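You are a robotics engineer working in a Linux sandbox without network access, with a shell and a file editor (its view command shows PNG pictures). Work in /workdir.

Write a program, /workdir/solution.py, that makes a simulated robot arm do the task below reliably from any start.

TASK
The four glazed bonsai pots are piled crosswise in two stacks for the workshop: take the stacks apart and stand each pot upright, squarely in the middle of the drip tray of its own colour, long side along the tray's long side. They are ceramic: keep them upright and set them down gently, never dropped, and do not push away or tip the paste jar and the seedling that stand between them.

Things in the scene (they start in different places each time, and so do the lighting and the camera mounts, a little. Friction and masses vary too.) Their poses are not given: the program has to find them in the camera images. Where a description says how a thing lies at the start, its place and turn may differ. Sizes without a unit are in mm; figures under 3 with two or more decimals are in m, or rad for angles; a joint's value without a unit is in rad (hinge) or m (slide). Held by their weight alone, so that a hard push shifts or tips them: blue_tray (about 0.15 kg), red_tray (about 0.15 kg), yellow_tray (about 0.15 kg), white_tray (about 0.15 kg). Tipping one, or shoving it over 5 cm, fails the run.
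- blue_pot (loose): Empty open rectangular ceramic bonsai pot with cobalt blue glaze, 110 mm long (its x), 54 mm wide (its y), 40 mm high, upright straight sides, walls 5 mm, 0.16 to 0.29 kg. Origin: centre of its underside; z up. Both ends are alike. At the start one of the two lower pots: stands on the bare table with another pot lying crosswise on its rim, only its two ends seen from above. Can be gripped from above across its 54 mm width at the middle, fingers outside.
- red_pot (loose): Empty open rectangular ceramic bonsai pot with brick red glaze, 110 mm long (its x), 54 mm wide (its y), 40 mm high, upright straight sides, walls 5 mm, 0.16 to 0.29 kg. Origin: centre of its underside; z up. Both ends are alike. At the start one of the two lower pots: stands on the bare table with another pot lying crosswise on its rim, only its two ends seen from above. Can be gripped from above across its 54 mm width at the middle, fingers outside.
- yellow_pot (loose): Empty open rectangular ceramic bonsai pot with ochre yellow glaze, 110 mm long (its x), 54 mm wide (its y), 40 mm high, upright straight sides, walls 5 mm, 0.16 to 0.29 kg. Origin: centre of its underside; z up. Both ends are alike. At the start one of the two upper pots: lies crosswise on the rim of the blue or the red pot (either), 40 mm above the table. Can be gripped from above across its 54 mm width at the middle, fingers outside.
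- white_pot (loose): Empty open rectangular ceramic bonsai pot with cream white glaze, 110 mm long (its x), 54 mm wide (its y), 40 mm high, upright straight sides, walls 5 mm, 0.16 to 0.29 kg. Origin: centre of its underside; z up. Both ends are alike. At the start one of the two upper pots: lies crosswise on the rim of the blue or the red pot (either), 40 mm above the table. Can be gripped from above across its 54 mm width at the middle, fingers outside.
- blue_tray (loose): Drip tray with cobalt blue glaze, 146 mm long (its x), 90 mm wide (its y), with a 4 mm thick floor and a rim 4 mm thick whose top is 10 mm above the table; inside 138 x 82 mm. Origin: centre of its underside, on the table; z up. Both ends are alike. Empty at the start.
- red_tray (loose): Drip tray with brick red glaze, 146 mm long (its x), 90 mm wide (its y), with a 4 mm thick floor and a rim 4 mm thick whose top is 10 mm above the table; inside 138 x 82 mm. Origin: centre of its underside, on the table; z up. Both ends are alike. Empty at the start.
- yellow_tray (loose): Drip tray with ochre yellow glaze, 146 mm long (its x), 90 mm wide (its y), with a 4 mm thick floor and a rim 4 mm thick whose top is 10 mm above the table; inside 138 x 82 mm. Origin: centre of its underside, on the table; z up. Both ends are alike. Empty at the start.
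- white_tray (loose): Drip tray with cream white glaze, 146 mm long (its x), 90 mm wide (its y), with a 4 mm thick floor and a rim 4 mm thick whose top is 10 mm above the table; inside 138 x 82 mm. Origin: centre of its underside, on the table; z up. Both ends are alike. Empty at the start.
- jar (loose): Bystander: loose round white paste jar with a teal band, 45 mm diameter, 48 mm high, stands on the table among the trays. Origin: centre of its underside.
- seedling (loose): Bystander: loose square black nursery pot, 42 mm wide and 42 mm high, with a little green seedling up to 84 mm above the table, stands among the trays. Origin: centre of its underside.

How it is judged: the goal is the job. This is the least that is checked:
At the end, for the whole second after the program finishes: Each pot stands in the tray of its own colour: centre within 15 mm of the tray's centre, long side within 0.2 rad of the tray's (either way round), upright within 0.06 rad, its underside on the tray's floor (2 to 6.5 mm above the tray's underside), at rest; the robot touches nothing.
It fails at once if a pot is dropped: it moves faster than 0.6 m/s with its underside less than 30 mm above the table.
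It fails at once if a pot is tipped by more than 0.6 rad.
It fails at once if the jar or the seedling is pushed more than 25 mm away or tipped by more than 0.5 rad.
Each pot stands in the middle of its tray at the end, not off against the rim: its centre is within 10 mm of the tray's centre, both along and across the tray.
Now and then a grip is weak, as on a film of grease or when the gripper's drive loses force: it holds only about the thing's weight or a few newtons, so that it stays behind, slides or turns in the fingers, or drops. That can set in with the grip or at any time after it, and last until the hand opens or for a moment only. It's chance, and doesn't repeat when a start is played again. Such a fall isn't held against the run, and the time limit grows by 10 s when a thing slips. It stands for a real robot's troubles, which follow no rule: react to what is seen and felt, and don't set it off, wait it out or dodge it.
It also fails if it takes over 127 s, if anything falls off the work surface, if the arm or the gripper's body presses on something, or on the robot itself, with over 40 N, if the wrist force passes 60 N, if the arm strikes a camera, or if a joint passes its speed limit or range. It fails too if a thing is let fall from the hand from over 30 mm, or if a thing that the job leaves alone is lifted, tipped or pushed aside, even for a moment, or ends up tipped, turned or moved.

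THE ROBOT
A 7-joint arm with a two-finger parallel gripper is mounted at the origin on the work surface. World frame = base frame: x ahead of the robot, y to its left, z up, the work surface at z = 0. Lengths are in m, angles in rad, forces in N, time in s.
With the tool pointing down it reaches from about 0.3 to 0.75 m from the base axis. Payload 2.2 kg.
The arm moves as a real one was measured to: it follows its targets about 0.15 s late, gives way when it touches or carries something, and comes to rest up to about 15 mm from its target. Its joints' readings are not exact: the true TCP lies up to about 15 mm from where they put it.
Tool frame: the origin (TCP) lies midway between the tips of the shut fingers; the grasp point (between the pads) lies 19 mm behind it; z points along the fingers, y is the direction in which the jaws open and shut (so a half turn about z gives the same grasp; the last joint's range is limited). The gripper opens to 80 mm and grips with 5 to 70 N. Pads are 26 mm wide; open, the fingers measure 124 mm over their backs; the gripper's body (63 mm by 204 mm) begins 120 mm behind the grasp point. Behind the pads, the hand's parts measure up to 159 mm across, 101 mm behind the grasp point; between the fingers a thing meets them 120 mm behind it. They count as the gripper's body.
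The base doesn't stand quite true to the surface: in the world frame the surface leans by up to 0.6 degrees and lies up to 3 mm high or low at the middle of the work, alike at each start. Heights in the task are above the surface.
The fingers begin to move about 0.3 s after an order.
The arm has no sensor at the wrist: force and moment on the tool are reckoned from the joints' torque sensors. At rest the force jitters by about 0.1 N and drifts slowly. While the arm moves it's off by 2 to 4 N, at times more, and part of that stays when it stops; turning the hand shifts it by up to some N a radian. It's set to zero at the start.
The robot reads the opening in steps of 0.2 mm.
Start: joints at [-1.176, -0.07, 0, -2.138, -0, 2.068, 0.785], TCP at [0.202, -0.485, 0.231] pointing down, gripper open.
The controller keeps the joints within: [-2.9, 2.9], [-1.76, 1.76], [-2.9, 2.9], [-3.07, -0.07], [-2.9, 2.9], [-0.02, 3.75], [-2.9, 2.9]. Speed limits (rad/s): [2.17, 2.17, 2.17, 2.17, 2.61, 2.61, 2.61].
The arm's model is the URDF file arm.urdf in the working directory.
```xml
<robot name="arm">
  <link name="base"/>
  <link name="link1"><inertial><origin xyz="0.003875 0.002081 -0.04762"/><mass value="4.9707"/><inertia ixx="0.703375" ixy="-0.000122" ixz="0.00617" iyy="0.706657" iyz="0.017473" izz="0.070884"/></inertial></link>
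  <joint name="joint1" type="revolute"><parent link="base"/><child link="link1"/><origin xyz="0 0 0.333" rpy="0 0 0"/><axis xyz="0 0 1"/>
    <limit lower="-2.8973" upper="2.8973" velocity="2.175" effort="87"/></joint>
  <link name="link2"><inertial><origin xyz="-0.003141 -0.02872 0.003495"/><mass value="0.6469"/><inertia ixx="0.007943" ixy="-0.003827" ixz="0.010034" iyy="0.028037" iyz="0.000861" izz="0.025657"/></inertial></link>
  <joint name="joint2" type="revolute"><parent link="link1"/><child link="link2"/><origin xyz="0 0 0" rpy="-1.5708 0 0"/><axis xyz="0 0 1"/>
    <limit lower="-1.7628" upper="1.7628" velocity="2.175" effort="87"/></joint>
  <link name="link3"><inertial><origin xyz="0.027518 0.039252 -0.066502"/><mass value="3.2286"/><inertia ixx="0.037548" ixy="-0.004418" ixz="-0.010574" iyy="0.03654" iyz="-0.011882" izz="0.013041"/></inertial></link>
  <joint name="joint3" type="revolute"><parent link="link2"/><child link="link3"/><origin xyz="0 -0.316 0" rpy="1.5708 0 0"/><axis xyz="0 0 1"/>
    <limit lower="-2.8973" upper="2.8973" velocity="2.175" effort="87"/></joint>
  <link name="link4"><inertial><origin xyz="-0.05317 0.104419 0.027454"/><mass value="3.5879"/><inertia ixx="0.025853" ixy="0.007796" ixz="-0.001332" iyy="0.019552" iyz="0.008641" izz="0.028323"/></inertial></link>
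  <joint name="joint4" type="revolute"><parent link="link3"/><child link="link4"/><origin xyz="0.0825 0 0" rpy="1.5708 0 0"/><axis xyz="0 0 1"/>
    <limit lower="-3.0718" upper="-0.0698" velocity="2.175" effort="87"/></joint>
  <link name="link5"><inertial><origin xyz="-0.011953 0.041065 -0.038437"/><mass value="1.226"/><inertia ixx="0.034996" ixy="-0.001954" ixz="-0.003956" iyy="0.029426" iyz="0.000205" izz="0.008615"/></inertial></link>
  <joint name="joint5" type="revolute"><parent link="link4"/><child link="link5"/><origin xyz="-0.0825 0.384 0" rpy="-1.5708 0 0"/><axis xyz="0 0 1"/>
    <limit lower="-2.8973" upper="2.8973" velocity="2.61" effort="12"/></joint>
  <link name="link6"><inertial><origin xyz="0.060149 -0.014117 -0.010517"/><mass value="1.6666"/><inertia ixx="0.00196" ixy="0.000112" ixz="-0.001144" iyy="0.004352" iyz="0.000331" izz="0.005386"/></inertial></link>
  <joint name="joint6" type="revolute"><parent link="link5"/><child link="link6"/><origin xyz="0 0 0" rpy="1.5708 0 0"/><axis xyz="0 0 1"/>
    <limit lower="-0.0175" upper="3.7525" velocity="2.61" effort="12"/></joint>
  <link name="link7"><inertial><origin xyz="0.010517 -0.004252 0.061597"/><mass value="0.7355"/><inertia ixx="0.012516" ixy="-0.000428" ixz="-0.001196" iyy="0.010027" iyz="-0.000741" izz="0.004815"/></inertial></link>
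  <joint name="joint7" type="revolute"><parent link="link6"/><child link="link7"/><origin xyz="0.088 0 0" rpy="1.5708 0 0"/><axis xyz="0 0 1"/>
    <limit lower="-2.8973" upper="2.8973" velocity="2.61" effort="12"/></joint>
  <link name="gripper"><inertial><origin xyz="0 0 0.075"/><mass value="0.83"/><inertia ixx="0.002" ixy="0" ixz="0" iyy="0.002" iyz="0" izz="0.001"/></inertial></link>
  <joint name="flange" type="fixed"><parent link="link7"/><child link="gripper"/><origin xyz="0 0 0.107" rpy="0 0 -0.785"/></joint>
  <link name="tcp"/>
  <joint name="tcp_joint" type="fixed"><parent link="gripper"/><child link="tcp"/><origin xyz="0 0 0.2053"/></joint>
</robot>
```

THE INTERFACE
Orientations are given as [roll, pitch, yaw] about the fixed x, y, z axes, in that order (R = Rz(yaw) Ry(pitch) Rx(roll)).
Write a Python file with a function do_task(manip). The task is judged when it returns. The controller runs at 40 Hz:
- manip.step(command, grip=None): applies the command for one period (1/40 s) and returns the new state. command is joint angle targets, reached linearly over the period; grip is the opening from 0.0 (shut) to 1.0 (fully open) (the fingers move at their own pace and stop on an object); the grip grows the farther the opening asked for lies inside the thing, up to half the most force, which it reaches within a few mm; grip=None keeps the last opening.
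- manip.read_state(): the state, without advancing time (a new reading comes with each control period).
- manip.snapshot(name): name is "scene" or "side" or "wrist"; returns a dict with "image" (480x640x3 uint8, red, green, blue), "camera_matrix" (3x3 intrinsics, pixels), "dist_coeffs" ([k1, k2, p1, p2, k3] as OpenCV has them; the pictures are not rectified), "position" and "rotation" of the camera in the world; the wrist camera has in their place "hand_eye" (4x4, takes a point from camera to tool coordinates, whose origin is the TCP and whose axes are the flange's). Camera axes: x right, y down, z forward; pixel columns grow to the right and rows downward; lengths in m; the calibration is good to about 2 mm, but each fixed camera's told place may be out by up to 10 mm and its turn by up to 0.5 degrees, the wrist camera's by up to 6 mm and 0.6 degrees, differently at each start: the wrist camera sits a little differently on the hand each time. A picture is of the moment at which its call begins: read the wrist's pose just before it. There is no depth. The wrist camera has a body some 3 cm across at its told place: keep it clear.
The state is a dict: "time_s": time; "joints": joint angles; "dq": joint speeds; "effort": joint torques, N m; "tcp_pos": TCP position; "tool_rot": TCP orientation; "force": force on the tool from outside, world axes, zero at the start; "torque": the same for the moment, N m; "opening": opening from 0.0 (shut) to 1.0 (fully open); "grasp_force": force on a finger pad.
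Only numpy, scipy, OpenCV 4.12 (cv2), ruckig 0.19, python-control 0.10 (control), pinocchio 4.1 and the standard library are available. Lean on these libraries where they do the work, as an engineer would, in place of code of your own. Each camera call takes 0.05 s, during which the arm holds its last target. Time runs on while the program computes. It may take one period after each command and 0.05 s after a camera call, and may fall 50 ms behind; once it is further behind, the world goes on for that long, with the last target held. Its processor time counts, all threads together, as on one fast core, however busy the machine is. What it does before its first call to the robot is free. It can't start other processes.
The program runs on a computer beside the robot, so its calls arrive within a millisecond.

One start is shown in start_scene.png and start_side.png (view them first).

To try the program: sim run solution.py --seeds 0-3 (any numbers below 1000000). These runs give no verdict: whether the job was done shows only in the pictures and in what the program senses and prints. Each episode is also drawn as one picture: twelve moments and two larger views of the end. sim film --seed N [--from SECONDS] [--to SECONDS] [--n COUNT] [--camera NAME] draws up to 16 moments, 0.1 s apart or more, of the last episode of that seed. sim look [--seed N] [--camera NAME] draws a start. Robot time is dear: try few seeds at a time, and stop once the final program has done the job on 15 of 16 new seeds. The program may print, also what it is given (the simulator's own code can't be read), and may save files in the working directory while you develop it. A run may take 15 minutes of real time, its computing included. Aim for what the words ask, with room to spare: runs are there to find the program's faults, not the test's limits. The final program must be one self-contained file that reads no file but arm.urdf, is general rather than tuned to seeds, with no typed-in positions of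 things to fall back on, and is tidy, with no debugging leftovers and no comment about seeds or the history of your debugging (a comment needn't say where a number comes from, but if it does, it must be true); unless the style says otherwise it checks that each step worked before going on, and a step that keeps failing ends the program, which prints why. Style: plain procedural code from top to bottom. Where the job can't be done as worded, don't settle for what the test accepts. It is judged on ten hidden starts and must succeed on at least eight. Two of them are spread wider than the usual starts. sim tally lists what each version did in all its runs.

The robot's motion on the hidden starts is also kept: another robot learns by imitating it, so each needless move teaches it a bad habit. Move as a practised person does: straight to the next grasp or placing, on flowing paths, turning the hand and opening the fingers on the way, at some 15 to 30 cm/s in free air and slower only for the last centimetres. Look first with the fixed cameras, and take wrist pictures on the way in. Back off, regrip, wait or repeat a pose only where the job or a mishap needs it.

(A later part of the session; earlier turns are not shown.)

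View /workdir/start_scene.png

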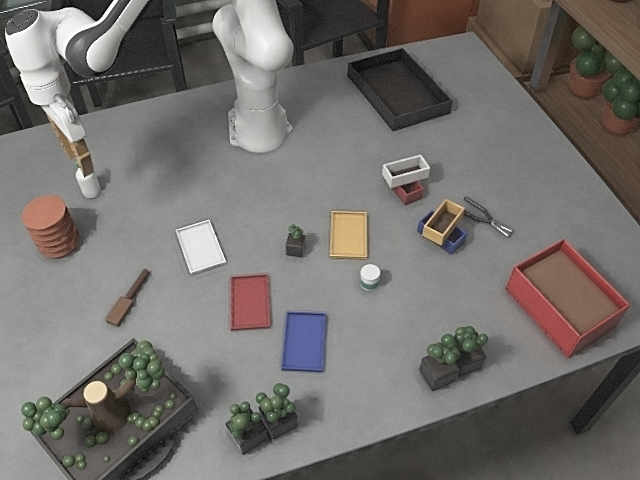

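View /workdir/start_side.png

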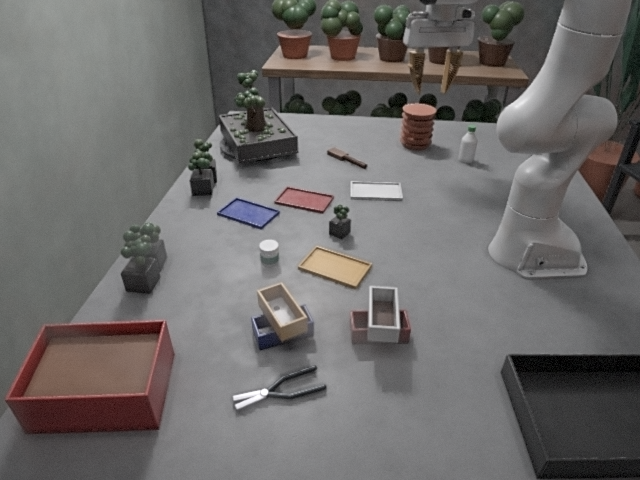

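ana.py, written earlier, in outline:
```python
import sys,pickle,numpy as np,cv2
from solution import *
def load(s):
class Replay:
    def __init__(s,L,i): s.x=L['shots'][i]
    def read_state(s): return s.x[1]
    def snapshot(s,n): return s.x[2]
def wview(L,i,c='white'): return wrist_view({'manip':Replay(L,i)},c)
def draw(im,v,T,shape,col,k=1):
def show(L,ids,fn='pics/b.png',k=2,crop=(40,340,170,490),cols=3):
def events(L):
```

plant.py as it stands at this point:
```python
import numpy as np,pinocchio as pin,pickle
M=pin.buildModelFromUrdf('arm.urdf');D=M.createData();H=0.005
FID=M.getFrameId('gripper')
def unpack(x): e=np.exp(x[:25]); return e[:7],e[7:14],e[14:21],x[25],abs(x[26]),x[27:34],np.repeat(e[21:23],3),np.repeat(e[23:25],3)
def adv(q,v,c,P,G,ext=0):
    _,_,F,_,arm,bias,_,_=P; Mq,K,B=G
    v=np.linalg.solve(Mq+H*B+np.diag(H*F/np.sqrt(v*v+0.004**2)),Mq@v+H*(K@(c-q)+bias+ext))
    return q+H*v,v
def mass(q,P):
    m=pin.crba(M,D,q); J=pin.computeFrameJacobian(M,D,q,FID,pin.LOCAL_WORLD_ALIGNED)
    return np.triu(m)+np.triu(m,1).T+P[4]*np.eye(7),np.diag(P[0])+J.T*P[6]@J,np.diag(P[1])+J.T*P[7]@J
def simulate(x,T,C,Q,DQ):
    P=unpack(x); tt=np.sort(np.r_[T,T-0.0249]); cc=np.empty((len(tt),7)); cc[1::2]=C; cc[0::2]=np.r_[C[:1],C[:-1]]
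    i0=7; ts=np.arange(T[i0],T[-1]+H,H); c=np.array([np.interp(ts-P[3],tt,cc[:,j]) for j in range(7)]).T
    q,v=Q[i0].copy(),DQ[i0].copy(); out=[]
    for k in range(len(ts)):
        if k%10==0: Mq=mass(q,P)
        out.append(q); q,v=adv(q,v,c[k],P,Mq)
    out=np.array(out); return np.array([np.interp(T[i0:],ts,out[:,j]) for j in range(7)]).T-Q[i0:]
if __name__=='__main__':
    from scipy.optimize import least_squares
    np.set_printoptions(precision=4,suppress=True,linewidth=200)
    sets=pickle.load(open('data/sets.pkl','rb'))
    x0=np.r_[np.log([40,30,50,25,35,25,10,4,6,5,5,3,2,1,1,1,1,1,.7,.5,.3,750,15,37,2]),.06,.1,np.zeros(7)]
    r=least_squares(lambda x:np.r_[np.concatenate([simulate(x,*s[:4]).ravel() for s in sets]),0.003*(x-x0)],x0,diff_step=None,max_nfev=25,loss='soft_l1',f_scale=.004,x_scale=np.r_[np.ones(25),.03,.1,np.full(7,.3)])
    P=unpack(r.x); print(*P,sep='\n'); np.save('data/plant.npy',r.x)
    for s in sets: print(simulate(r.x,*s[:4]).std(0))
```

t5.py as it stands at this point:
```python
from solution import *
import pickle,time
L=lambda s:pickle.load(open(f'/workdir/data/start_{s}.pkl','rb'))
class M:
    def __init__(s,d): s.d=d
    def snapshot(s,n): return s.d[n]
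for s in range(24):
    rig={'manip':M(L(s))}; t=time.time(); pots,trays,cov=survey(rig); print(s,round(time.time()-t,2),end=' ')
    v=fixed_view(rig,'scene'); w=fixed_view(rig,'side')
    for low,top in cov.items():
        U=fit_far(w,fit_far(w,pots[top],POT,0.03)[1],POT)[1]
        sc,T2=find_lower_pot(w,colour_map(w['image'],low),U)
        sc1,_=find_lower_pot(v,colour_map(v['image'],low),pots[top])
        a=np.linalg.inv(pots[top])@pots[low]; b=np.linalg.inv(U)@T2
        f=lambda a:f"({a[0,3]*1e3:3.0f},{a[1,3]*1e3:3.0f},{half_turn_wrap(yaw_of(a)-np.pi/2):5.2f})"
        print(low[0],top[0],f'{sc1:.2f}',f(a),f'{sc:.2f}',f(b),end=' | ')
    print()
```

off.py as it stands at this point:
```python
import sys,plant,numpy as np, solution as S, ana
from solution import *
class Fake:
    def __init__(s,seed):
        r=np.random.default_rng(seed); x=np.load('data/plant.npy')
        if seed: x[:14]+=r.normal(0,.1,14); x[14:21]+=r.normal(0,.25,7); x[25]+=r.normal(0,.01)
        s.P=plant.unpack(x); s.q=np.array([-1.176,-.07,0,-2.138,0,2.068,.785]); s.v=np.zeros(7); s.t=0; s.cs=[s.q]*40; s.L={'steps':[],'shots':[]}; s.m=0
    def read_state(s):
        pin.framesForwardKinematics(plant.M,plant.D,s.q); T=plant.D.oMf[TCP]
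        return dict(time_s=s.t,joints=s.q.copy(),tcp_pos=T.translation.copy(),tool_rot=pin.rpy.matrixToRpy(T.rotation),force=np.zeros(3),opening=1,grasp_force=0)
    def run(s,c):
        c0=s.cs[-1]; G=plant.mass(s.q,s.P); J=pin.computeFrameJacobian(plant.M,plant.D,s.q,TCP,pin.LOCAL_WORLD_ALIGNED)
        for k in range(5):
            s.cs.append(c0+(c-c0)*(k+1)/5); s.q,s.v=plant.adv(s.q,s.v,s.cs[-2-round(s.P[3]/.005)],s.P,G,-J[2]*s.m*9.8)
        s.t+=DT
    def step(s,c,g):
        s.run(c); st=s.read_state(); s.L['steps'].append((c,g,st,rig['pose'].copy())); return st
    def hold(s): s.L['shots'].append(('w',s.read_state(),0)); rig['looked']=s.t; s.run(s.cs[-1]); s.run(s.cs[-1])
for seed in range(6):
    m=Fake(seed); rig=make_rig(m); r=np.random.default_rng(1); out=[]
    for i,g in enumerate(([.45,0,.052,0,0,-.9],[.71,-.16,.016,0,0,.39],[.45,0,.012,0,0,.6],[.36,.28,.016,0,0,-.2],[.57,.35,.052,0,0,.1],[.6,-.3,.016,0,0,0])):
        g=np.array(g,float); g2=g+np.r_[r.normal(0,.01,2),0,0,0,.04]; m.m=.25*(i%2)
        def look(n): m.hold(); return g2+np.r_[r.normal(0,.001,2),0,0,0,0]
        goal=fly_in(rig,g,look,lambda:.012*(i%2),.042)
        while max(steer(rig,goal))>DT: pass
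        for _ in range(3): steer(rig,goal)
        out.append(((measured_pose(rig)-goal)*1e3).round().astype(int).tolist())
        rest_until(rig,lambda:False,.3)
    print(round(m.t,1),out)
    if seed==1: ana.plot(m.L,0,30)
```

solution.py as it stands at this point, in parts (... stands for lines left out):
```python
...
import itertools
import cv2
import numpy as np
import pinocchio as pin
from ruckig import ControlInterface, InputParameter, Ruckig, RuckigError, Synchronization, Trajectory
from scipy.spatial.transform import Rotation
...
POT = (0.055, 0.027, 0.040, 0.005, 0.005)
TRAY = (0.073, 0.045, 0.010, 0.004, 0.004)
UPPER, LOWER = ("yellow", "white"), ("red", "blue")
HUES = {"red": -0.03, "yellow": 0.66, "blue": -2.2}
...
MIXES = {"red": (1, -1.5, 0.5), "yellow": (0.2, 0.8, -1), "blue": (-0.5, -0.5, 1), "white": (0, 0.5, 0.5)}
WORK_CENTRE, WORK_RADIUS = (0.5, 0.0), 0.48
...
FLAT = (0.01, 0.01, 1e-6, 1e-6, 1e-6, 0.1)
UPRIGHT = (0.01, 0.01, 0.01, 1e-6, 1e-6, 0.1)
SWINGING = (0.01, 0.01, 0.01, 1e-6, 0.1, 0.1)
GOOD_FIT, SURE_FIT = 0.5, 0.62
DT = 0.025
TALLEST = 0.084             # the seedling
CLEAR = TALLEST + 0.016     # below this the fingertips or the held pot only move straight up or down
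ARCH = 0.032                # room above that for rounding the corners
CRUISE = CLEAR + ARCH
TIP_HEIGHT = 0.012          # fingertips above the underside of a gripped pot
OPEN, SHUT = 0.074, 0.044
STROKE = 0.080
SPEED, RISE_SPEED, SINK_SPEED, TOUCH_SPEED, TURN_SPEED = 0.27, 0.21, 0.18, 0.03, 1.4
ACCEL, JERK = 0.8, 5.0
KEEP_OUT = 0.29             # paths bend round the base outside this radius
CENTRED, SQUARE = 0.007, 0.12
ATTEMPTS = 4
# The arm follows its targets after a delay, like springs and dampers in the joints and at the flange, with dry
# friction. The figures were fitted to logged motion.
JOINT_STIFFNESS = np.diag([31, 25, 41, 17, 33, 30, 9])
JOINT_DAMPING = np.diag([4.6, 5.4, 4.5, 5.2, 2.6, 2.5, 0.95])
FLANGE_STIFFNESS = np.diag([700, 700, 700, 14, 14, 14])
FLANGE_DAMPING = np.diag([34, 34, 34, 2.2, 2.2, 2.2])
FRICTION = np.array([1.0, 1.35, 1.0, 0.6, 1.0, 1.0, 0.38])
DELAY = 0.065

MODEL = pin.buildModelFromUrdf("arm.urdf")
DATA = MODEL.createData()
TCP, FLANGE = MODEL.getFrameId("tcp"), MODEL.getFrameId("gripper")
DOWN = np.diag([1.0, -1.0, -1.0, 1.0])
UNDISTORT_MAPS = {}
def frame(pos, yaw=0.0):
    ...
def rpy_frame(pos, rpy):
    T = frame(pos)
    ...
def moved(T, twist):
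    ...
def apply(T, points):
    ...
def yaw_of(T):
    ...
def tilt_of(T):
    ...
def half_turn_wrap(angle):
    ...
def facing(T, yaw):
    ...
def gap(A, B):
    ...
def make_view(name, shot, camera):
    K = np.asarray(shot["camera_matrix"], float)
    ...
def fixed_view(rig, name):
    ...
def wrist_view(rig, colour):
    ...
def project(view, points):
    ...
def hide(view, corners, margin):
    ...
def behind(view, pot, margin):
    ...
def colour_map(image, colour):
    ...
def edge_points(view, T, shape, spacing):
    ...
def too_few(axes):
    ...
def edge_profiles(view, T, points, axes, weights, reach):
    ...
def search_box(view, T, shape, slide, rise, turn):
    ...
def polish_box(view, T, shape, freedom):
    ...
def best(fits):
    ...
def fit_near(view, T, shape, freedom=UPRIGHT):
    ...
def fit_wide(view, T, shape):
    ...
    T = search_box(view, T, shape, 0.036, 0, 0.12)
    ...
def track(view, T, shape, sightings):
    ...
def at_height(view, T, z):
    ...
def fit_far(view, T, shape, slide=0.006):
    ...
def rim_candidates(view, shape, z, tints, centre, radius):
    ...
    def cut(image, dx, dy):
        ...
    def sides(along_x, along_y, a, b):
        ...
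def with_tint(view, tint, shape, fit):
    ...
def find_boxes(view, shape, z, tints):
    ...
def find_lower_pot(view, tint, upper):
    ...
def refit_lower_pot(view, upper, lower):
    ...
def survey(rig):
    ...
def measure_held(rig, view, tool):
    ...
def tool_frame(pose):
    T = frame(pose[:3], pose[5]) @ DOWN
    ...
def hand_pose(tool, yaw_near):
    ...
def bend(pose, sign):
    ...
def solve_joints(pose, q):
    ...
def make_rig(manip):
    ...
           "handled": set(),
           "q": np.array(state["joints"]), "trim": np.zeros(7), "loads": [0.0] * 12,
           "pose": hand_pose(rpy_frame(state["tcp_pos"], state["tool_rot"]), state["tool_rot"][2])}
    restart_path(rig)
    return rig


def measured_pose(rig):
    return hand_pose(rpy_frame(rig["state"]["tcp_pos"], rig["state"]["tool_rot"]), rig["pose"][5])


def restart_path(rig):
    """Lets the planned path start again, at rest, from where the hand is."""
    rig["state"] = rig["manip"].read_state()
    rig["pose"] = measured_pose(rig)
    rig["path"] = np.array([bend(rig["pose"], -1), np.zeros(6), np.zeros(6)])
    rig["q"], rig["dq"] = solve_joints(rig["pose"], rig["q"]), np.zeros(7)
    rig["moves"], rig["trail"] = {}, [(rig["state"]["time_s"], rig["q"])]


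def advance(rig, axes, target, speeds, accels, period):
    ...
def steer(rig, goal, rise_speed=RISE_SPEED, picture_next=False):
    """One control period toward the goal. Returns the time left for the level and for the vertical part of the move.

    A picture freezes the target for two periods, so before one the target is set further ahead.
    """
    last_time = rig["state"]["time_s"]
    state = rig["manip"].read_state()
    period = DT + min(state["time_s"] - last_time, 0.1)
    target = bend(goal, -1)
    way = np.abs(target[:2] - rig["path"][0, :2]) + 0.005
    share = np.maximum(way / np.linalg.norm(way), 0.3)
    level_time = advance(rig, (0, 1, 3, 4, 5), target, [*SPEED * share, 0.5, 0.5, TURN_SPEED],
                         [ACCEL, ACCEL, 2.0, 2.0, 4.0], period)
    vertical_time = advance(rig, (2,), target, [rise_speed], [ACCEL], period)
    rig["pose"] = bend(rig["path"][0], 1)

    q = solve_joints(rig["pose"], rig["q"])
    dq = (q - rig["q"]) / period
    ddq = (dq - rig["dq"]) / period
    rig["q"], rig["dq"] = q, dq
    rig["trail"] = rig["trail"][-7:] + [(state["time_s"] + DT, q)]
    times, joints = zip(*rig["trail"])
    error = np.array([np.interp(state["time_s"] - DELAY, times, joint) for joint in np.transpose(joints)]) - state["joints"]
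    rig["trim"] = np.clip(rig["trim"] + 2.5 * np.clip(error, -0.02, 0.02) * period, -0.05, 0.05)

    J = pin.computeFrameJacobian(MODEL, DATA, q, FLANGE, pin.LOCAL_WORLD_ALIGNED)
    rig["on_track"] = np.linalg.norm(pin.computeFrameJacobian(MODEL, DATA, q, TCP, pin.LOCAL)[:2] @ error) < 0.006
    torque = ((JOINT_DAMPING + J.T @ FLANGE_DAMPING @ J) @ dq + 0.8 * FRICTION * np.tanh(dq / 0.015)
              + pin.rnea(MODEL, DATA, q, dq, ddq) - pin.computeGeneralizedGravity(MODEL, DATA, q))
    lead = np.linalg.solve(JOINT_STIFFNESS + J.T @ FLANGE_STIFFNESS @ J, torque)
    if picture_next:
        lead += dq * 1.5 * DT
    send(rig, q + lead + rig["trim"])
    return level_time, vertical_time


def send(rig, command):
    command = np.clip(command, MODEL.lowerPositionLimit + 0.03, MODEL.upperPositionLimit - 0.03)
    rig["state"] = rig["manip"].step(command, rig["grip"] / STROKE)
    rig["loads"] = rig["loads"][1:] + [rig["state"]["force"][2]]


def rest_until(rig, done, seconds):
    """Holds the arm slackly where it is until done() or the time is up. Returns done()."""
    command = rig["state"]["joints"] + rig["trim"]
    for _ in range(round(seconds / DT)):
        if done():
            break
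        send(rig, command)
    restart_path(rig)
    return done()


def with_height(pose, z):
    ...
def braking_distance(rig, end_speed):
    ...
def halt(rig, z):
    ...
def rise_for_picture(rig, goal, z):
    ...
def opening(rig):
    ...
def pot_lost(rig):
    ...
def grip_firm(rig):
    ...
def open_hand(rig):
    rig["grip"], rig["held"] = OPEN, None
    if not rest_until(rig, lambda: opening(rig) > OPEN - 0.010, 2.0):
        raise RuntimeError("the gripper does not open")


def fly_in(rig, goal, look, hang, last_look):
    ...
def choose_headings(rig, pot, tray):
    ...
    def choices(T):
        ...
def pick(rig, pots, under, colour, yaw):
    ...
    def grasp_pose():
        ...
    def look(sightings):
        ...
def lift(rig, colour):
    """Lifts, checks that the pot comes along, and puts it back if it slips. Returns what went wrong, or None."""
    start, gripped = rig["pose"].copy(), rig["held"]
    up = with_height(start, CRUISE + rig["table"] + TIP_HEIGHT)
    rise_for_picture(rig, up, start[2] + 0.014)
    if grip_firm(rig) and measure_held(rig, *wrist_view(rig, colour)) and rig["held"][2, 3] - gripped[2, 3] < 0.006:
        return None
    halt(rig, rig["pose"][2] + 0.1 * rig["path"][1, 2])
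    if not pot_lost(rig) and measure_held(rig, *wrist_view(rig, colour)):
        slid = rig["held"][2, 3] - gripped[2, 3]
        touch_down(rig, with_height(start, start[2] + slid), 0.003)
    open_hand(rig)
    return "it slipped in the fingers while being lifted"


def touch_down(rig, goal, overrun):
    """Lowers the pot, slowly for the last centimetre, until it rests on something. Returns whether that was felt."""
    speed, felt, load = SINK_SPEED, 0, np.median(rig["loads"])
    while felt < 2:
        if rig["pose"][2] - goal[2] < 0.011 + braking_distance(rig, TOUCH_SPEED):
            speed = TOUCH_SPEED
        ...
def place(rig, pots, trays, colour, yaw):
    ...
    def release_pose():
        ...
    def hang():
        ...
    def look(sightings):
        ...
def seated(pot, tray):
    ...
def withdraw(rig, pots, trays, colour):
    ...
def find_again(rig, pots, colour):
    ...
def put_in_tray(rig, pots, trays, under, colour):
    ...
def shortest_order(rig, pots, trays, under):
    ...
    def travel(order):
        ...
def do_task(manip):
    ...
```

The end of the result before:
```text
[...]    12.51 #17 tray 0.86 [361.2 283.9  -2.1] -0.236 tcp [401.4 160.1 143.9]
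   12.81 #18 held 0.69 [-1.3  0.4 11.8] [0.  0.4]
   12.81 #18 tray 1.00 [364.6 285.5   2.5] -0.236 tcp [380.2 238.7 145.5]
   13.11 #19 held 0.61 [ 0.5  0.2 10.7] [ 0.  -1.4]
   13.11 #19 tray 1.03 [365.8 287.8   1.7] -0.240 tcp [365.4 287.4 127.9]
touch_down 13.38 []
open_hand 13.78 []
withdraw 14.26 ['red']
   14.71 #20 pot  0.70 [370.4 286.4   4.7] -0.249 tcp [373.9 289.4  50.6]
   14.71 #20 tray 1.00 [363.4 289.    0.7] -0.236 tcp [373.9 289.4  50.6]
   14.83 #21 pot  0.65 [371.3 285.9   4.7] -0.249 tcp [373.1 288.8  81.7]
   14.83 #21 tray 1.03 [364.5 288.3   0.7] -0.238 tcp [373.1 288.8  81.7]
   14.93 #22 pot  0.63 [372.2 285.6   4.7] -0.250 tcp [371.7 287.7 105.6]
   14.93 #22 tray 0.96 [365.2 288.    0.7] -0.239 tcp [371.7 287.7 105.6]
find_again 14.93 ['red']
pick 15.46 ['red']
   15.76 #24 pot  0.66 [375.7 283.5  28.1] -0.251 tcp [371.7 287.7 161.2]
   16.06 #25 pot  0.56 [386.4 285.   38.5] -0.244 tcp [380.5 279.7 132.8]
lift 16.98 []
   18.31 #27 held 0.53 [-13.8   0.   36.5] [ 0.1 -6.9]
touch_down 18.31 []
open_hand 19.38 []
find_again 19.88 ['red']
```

```bash
cd /workdir; sed -i 's/for low,top in cov/for top,low in cov/' t5.py; python t5.py | cut -c1-130
python - <<'E'
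from ana import *
L=load(3); S=L['steps']; sets=pickle.load(open('data/sets.pkl','rb'))
def f(a,b):
    A=[x for x in S if a<x[2]['time_s']<b]
    return tuple(np.array(z) for z in ([x[2]['time_s'] for x in A],[x[0] for x in A],[x[2]['joints'] for x in A],[x[2]['dq'] for x in A],[x[2]['effort'] for x in A]))
pickle.dump([sets[1],sets[3],sets[4],f(0,3.7),f(8.1,10.9),f(14.2,16.8)],open('data/sets.pkl','wb'))
E
OMP_NUM_THREADS=1 python plant.py
```

```text
0 0.86 r y 0.94 ( -3,  0, 0.02) 0.91 ( -8,  4, 0.10) | b w 0.88 (  1, -6,-0.10) 0.89 (  1, -6,-0.22) | 
1 0.87 r y 1.02 (  2, -3, 0.26) 0.91 ( -1, -5, 0.32) | b w 1.01 (  4, -4,-0.35) 0.97 (  5, -3,-0.34) | 
2 0.85 r w 0.93 (  1, -4,-0.05) 0.94 (  1, -4,-0.03) | b y 1.02 (  4,  5, 0.13) 0.93 (  6,  1, 0.14) | 
3 0.82 r w 1.02 (  3, -0,-0.02) 0.97 (  6, -4,-0.08) | b y 0.86 ( -3, -5, 0.15) 0.99 ( -4, -6, 0.23) | 
4 0.84 r w 0.85 ( -4, -5,-0.12) 0.81 ( -0, -5,-0.18) | b y 0.92 ( -3,  1,-0.07) 0.94 ( -9, -5,-0.12) | 
5 0.84 r w 0.94 (  4,  7, 0.03) 0.97 ( -0,  6, 0.12) | b y 0.95 (  3, -4,-0.02) 1.00 (  4, -8,-0.07) | 
6 0.81 r y 0.88 (  2,  2,-0.00) 1.00 ( -2,  4, 0.07) | b w 0.93 ( -1,  0,-0.22) 1.02 ( -2, -1,-0.25) | 
7 0.83 r y 0.98 ( -1, -6,-0.22) 0.96 (  3, -9,-0.21) | b w 0.85 ( -1,  1, 0.50) 0.97 (  2, -4, 0.55) | 
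8 0.86 r y 0.86 ( -6,  3,-0.18) 0.92 ( -3,  5,-0.19) | b w 0.83 ( -1, -2, 0.34) 0.93 ( -8,  1, 0.43) | 
9 0.9 r y 0.99 ( -2, -3, 0.16) 0.84 (  0, -2, 0.12) | b w 1.01 (  5, -1, 0.01) 0.86 (  2,  2, 0.05) | 
10 0.86 r y 0.82 (  1,  1, 0.17) 0.80 (  5,  3, 0.15) | b w 0.74 (  1, -6, 0.04) 0.57 ( -1, -1, 0.06) | 
11 0.89 r y 0.90 ( -6,  4,-0.04) 0.81 (-10,  3,-0.01) | b w 0.94 (  6, -2, 0.05) 0.86 (  6, -4, 0.05) | 
12 0.88 r y 0.97 ( -4,  2, 0.14) 1.00 ( -5,  1, 0.13) | b w 0.94 ( -2,  7,-0.07) 1.04 (-10,  0,-0.35) | 
13 0.88 r y 0.93 ( -3,  3, 0.03) 0.96 (  4,  6,-0.07) | b w 0.92 (  4,  5, 0.17) 0.98 (  5,  6, 0.14) | 
14 0.94 r w 0.83 (  5, -6,-0.11) 0.93 (  5, -4,-0.10) | b y 0.88 ( -5, -5,-0.22) 1.04 (-10, -9,-0.28) | 
15 0.86 r w 0.95 (  4,  4, 0.09) 1.01 (-14,  8, 0.41) | b y 0.98 ( 11,  2,-0.04) 0.99 (  4, -2, 0.16) | 
16 0.9 r w 0.97 ( -1,  2, 0.11) 0.97 ( -3,  2, 0.12) | b y 0.95 (  2, -1, 0.22) 0.99 ( -3,  9, 0.23) | 
17 0.91 r y 0.97 (  4, -5, 0.13) 0.94 (  3, -5, 0.15) | b w 0.95 ( -3,  3,-0.12) 1.00 (  2,  5,-0.17) | 
18 0.98 r w 0.95 ( -2, -4, 0.11) 0.97 (  1, -5, 0.05) | b y 0.86 ( -0,  1, 0.04) 1.00 ( -5,  3, 0.11) | 
19 0.98 r y 1.00 ( -1,  5,-0.23) 0.95 ( -2,  6,-0.24) | b w 0.92 (  1, -5, 0.13) 0.92 ( -0, -7, 0.18) | 
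20 0.94 r y 0.97 (  1,  0, 0.18) 0.97 (  3, -4, 0.18) | b w 0.93 ( -5, -2,-0.06) 1.04 ( -4, -3,-0.18) | 
21 0.86 r y 0.93 ( -2, -3,-0.25) 1.04 ( -4,-14,-0.26) | b w 1.01 (  2,  2, 0.09) 0.99 (  2, -1, 0.22) | 
22 0.96 r y 0.96 (-12,  4,-0.07) 0.86 ( -1,  3,-0.23) | b w 0.99 ( -1, -0, 0.08) 0.88 (  7, -2, 0.02) | 
23 0.91 r w 0.91 (  7, -0, 0.04) 0.98 (  5, -1, 0.14) | b y 0.94 ( -4,  4,-0.16) 1.00 ( -6,  7,-0.19) | 
[28.8102 25.8761 33.9899 16.2838 37.7405 27.9298  9.8634]
[4.2933 5.7436 3.9884 4.8177 1.9114 2.4567 1.0603]
[0.9091 1.3613 0.9481 0.6272 1.1892 1.0137 0.4358]
0.06177544069636496
0.04018974585150051
[ 0.0713  0.8611 -0.0075 -0.4327 -0.2212 -0.086   0.0012]
[703.0444 703.0444 703.0444  15.6664  15.6664  15.6664]
[34.2229 34.2229 34.2229  2.3372  2.3372  2.3372]
[0.0011 0.0019 0.001  0.0019 0.0007 0.0019 0.0013]
[0.0013 0.0014 0.0018 0.0016 0.0012 0.0024 0.0022]
[0.0042 0.0014 0.0041 0.0014 0.0007 0.0022 0.0033]
[0.0009 0.0016 0.0007 0.0017 0.0004 0.0009 0.0016]
[0.0008 0.0016 0.0007 0.0011 0.0002 0.0012 0.0011]
[0.0002 0.0012 0.0003 0.001  0.0006 0.0011 0.0015]
```

```bash
cd /workdir; cat > tune.py <<'E'
import os; os.environ['OMP_NUM_THREADS']='1'
import itertools,plant,numpy as np,multiprocessing as mp
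src=open('solution.py').read(); fake=open('off.py').read(); fake=fake[fake.index('class Fake'):fake.index('for seed in range(6)')]
def trial(p):
    fr,w,gain,delay,lead=p
    s=src.replace('0.8 * FRICTION * np.tanh(dq / 0.015)',f'{fr} * FRICTION * np.tanh(dq / {w})').replace('+ 2.5 * np.clip(error',f'+ {gain} * np.clip(error').replace('DELAY = 0.065',f'DELAY = {delay}').replace('dq * 1.5 * DT',f'dq * {lead} * DT')
    G={'plant':plant}; exec(s,G); exec(fake,G); E=[];osc=[]
    for seed in range(4):
        m=G['Fake'](seed); rig=G['rig']=G['make_rig'](m); r=np.random.default_rng(seed)
        for i,g in enumerate(([.45,0,.052,0,0,-.9],[.71,-.16,.016,0,0,.39],[.45,0,.012,0,0,.6],[.36,.28,.016,0,0,-.2],[.57,.35,.052,0,0,.1],[.6,-.3,.016,0,0,0])):
            g=np.array(g,float); g2=g+np.r_[r.normal(0,.01,2),0,0,0,.04]; m.m=.25*(i%2)
            def look(n): m.hold(); return g2+np.r_[r.normal(0,.001,2),0,0,0,0]
            goal=G['fly_in'](rig,g,look,lambda:.012*(i%2),.062 if i%2 else .055)
            if i%2: G['touch_down'](rig,goal,0.002)
            else:
                while max(G['steer'](rig,goal,.18))>.025: pass
                G['steer'](rig,goal,.18)
            E.append((G['measured_pose'](rig)-goal)[:2]*1e3); G['rest_until'](rig,lambda:False,.3)
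        osc.append(m.t)
    E=np.linalg.norm(E,axis=1); return round(np.sqrt((E**2).mean()),2),round(E.max(),1),round(np.mean(osc),1),p
P=list(itertools.product((.8,1.0),(.006,.02),(1.5,2.5,4),(.055,.065,.075),(1.2,)))
with mp.Pool(4) as pool: R=pool.map(trial,P)
for r in sorted(R): print(r)
E
python tune.py
```

```text
(np.float64(1.33), np.float64(2.7), np.float64(19.7), (0.8, 0.006, 1.5, 0.065, 1.2))
(np.float64(1.34), np.float64(2.8), np.float64(19.7), (0.8, 0.02, 1.5, 0.065, 1.2))
(np.float64(1.41), np.float64(2.9), np.float64(19.7), (0.8, 0.02, 2.5, 0.065, 1.2))
(np.float64(1.47), np.float64(3.1), np.float64(19.7), (0.8, 0.006, 2.5, 0.065, 1.2))
(np.float64(1.58), np.float64(4.8), np.float64(19.9), (0.8, 0.006, 1.5, 0.055, 1.2))
(np.float64(1.64), np.float64(5.0), np.float64(19.9), (0.8, 0.02, 1.5, 0.055, 1.2))
(np.float64(1.66), np.float64(3.6), np.float64(19.8), (1.0, 0.02, 1.5, 0.065, 1.2))
(np.float64(1.7), np.float64(3.0), np.float64(19.7), (0.8, 0.006, 4, 0.075, 1.2))
(np.float64(1.71), np.float64(3.5), np.float64(19.8), (0.8, 0.02, 2.5, 0.075, 1.2))
(np.float64(1.72), np.float64(3.0), np.float64(19.7), (0.8, 0.02, 4, 0.075, 1.2))
(np.float64(1.73), np.float64(3.7), np.float64(19.7), (1.0, 0.006, 1.5, 0.065, 1.2))
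(np.float64(1.76), np.float64(3.5), np.float64(19.9), (0.8, 0.02, 4, 0.065, 1.2))
(np.float64(1.76), np.float64(3.6), np.float64(19.8), (0.8, 0.006, 2.5, 0.075, 1.2))
(np.float64(1.76), np.float64(3.6), np.float64(19.9), (0.8, 0.006, 4, 0.065, 1.2))
(np.float64(1.84), np.float64(4.2), np.float64(19.8), (0.8, 0.006, 2.5, 0.055, 1.2))
(np.float64(1.85), np.float64(3.7), np.float64(19.7), (0.8, 0.02, 1.5, 0.075, 1.2))
(np.float64(1.85), np.float64(4.3), np.float64(19.8), (0.8, 0.02, 2.5, 0.055, 1.2))
(np.float64(1.85), np.float64(4.8), np.float64(19.9), (1.0, 0.006, 1.5, 0.055, 1.2))
(np.float64(1.87), np.float64(3.5), np.float64(19.7), (1.0, 0.02, 4, 0.075, 1.2))
(np.float64(1.87), np.float64(3.8), np.float64(19.8), (0.8, 0.006, 1.5, 0.075, 1.2))
(np.float64(1.89), np.float64(4.0), np.float64(19.8), (1.0, 0.02, 2.5, 0.065, 1.2))
(np.float64(1.9), np.float64(3.6), np.float64(19.7), (1.0, 0.006, 4, 0.075, 1.2))
(np.float64(1.91), np.float64(5.4), np.float64(19.9), (1.0, 0.02, 1.5, 0.055, 1.2))
(np.float64(1.97), np.float64(4.4), np.float64(19.8), (1.0, 0.006, 2.5, 0.065, 1.2))
(np.float64(2.05), np.float64(4.5), np.float64(19.7), (1.0, 0.02, 2.5, 0.075, 1.2))
(np.float64(2.09), np.float64(4.5), np.float64(19.7), (1.0, 0.02, 2.5, 0.055, 1.2))
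(np.float64(2.13), np.float64(4.4), np.float64(19.7), (1.0, 0.006, 2.5, 0.055, 1.2))
(np.float64(2.13), np.float64(4.6), np.float64(19.7), (1.0, 0.006, 2.5, 0.075, 1.2))
(np.float64(2.2), np.float64(6.1), np.float64(19.8), (1.0, 0.02, 4, 0.065, 1.2))
(np.float64(2.23), np.float64(6.1), np.float64(19.7), (1.0, 0.006, 4, 0.065, 1.2))
(np.float64(2.24), np.float64(4.8), np.float64(19.7), (1.0, 0.02, 1.5, 0.075, 1.2))
(np.float64(2.3), np.float64(6.8), np.float64(19.7), (0.8, 0.02, 4, 0.055, 1.2))
(np.float64(2.32), np.float64(4.9), np.float64(19.6), (1.0, 0.006, 1.5, 0.075, 1.2))
(np.float64(2.32), np.float64(6.1), np.float64(19.7), (1.0, 0.02, 4, 0.055, 1.2))
(np.float64(2.37), np.float64(6.9), np.float64(19.7), (0.8, 0.006, 4, 0.055, 1.2))
(np.float64(2.49), np.float64(6.6), np.float64(19.7), (1.0, 0.006, 4, 0.055, 1.2))
```

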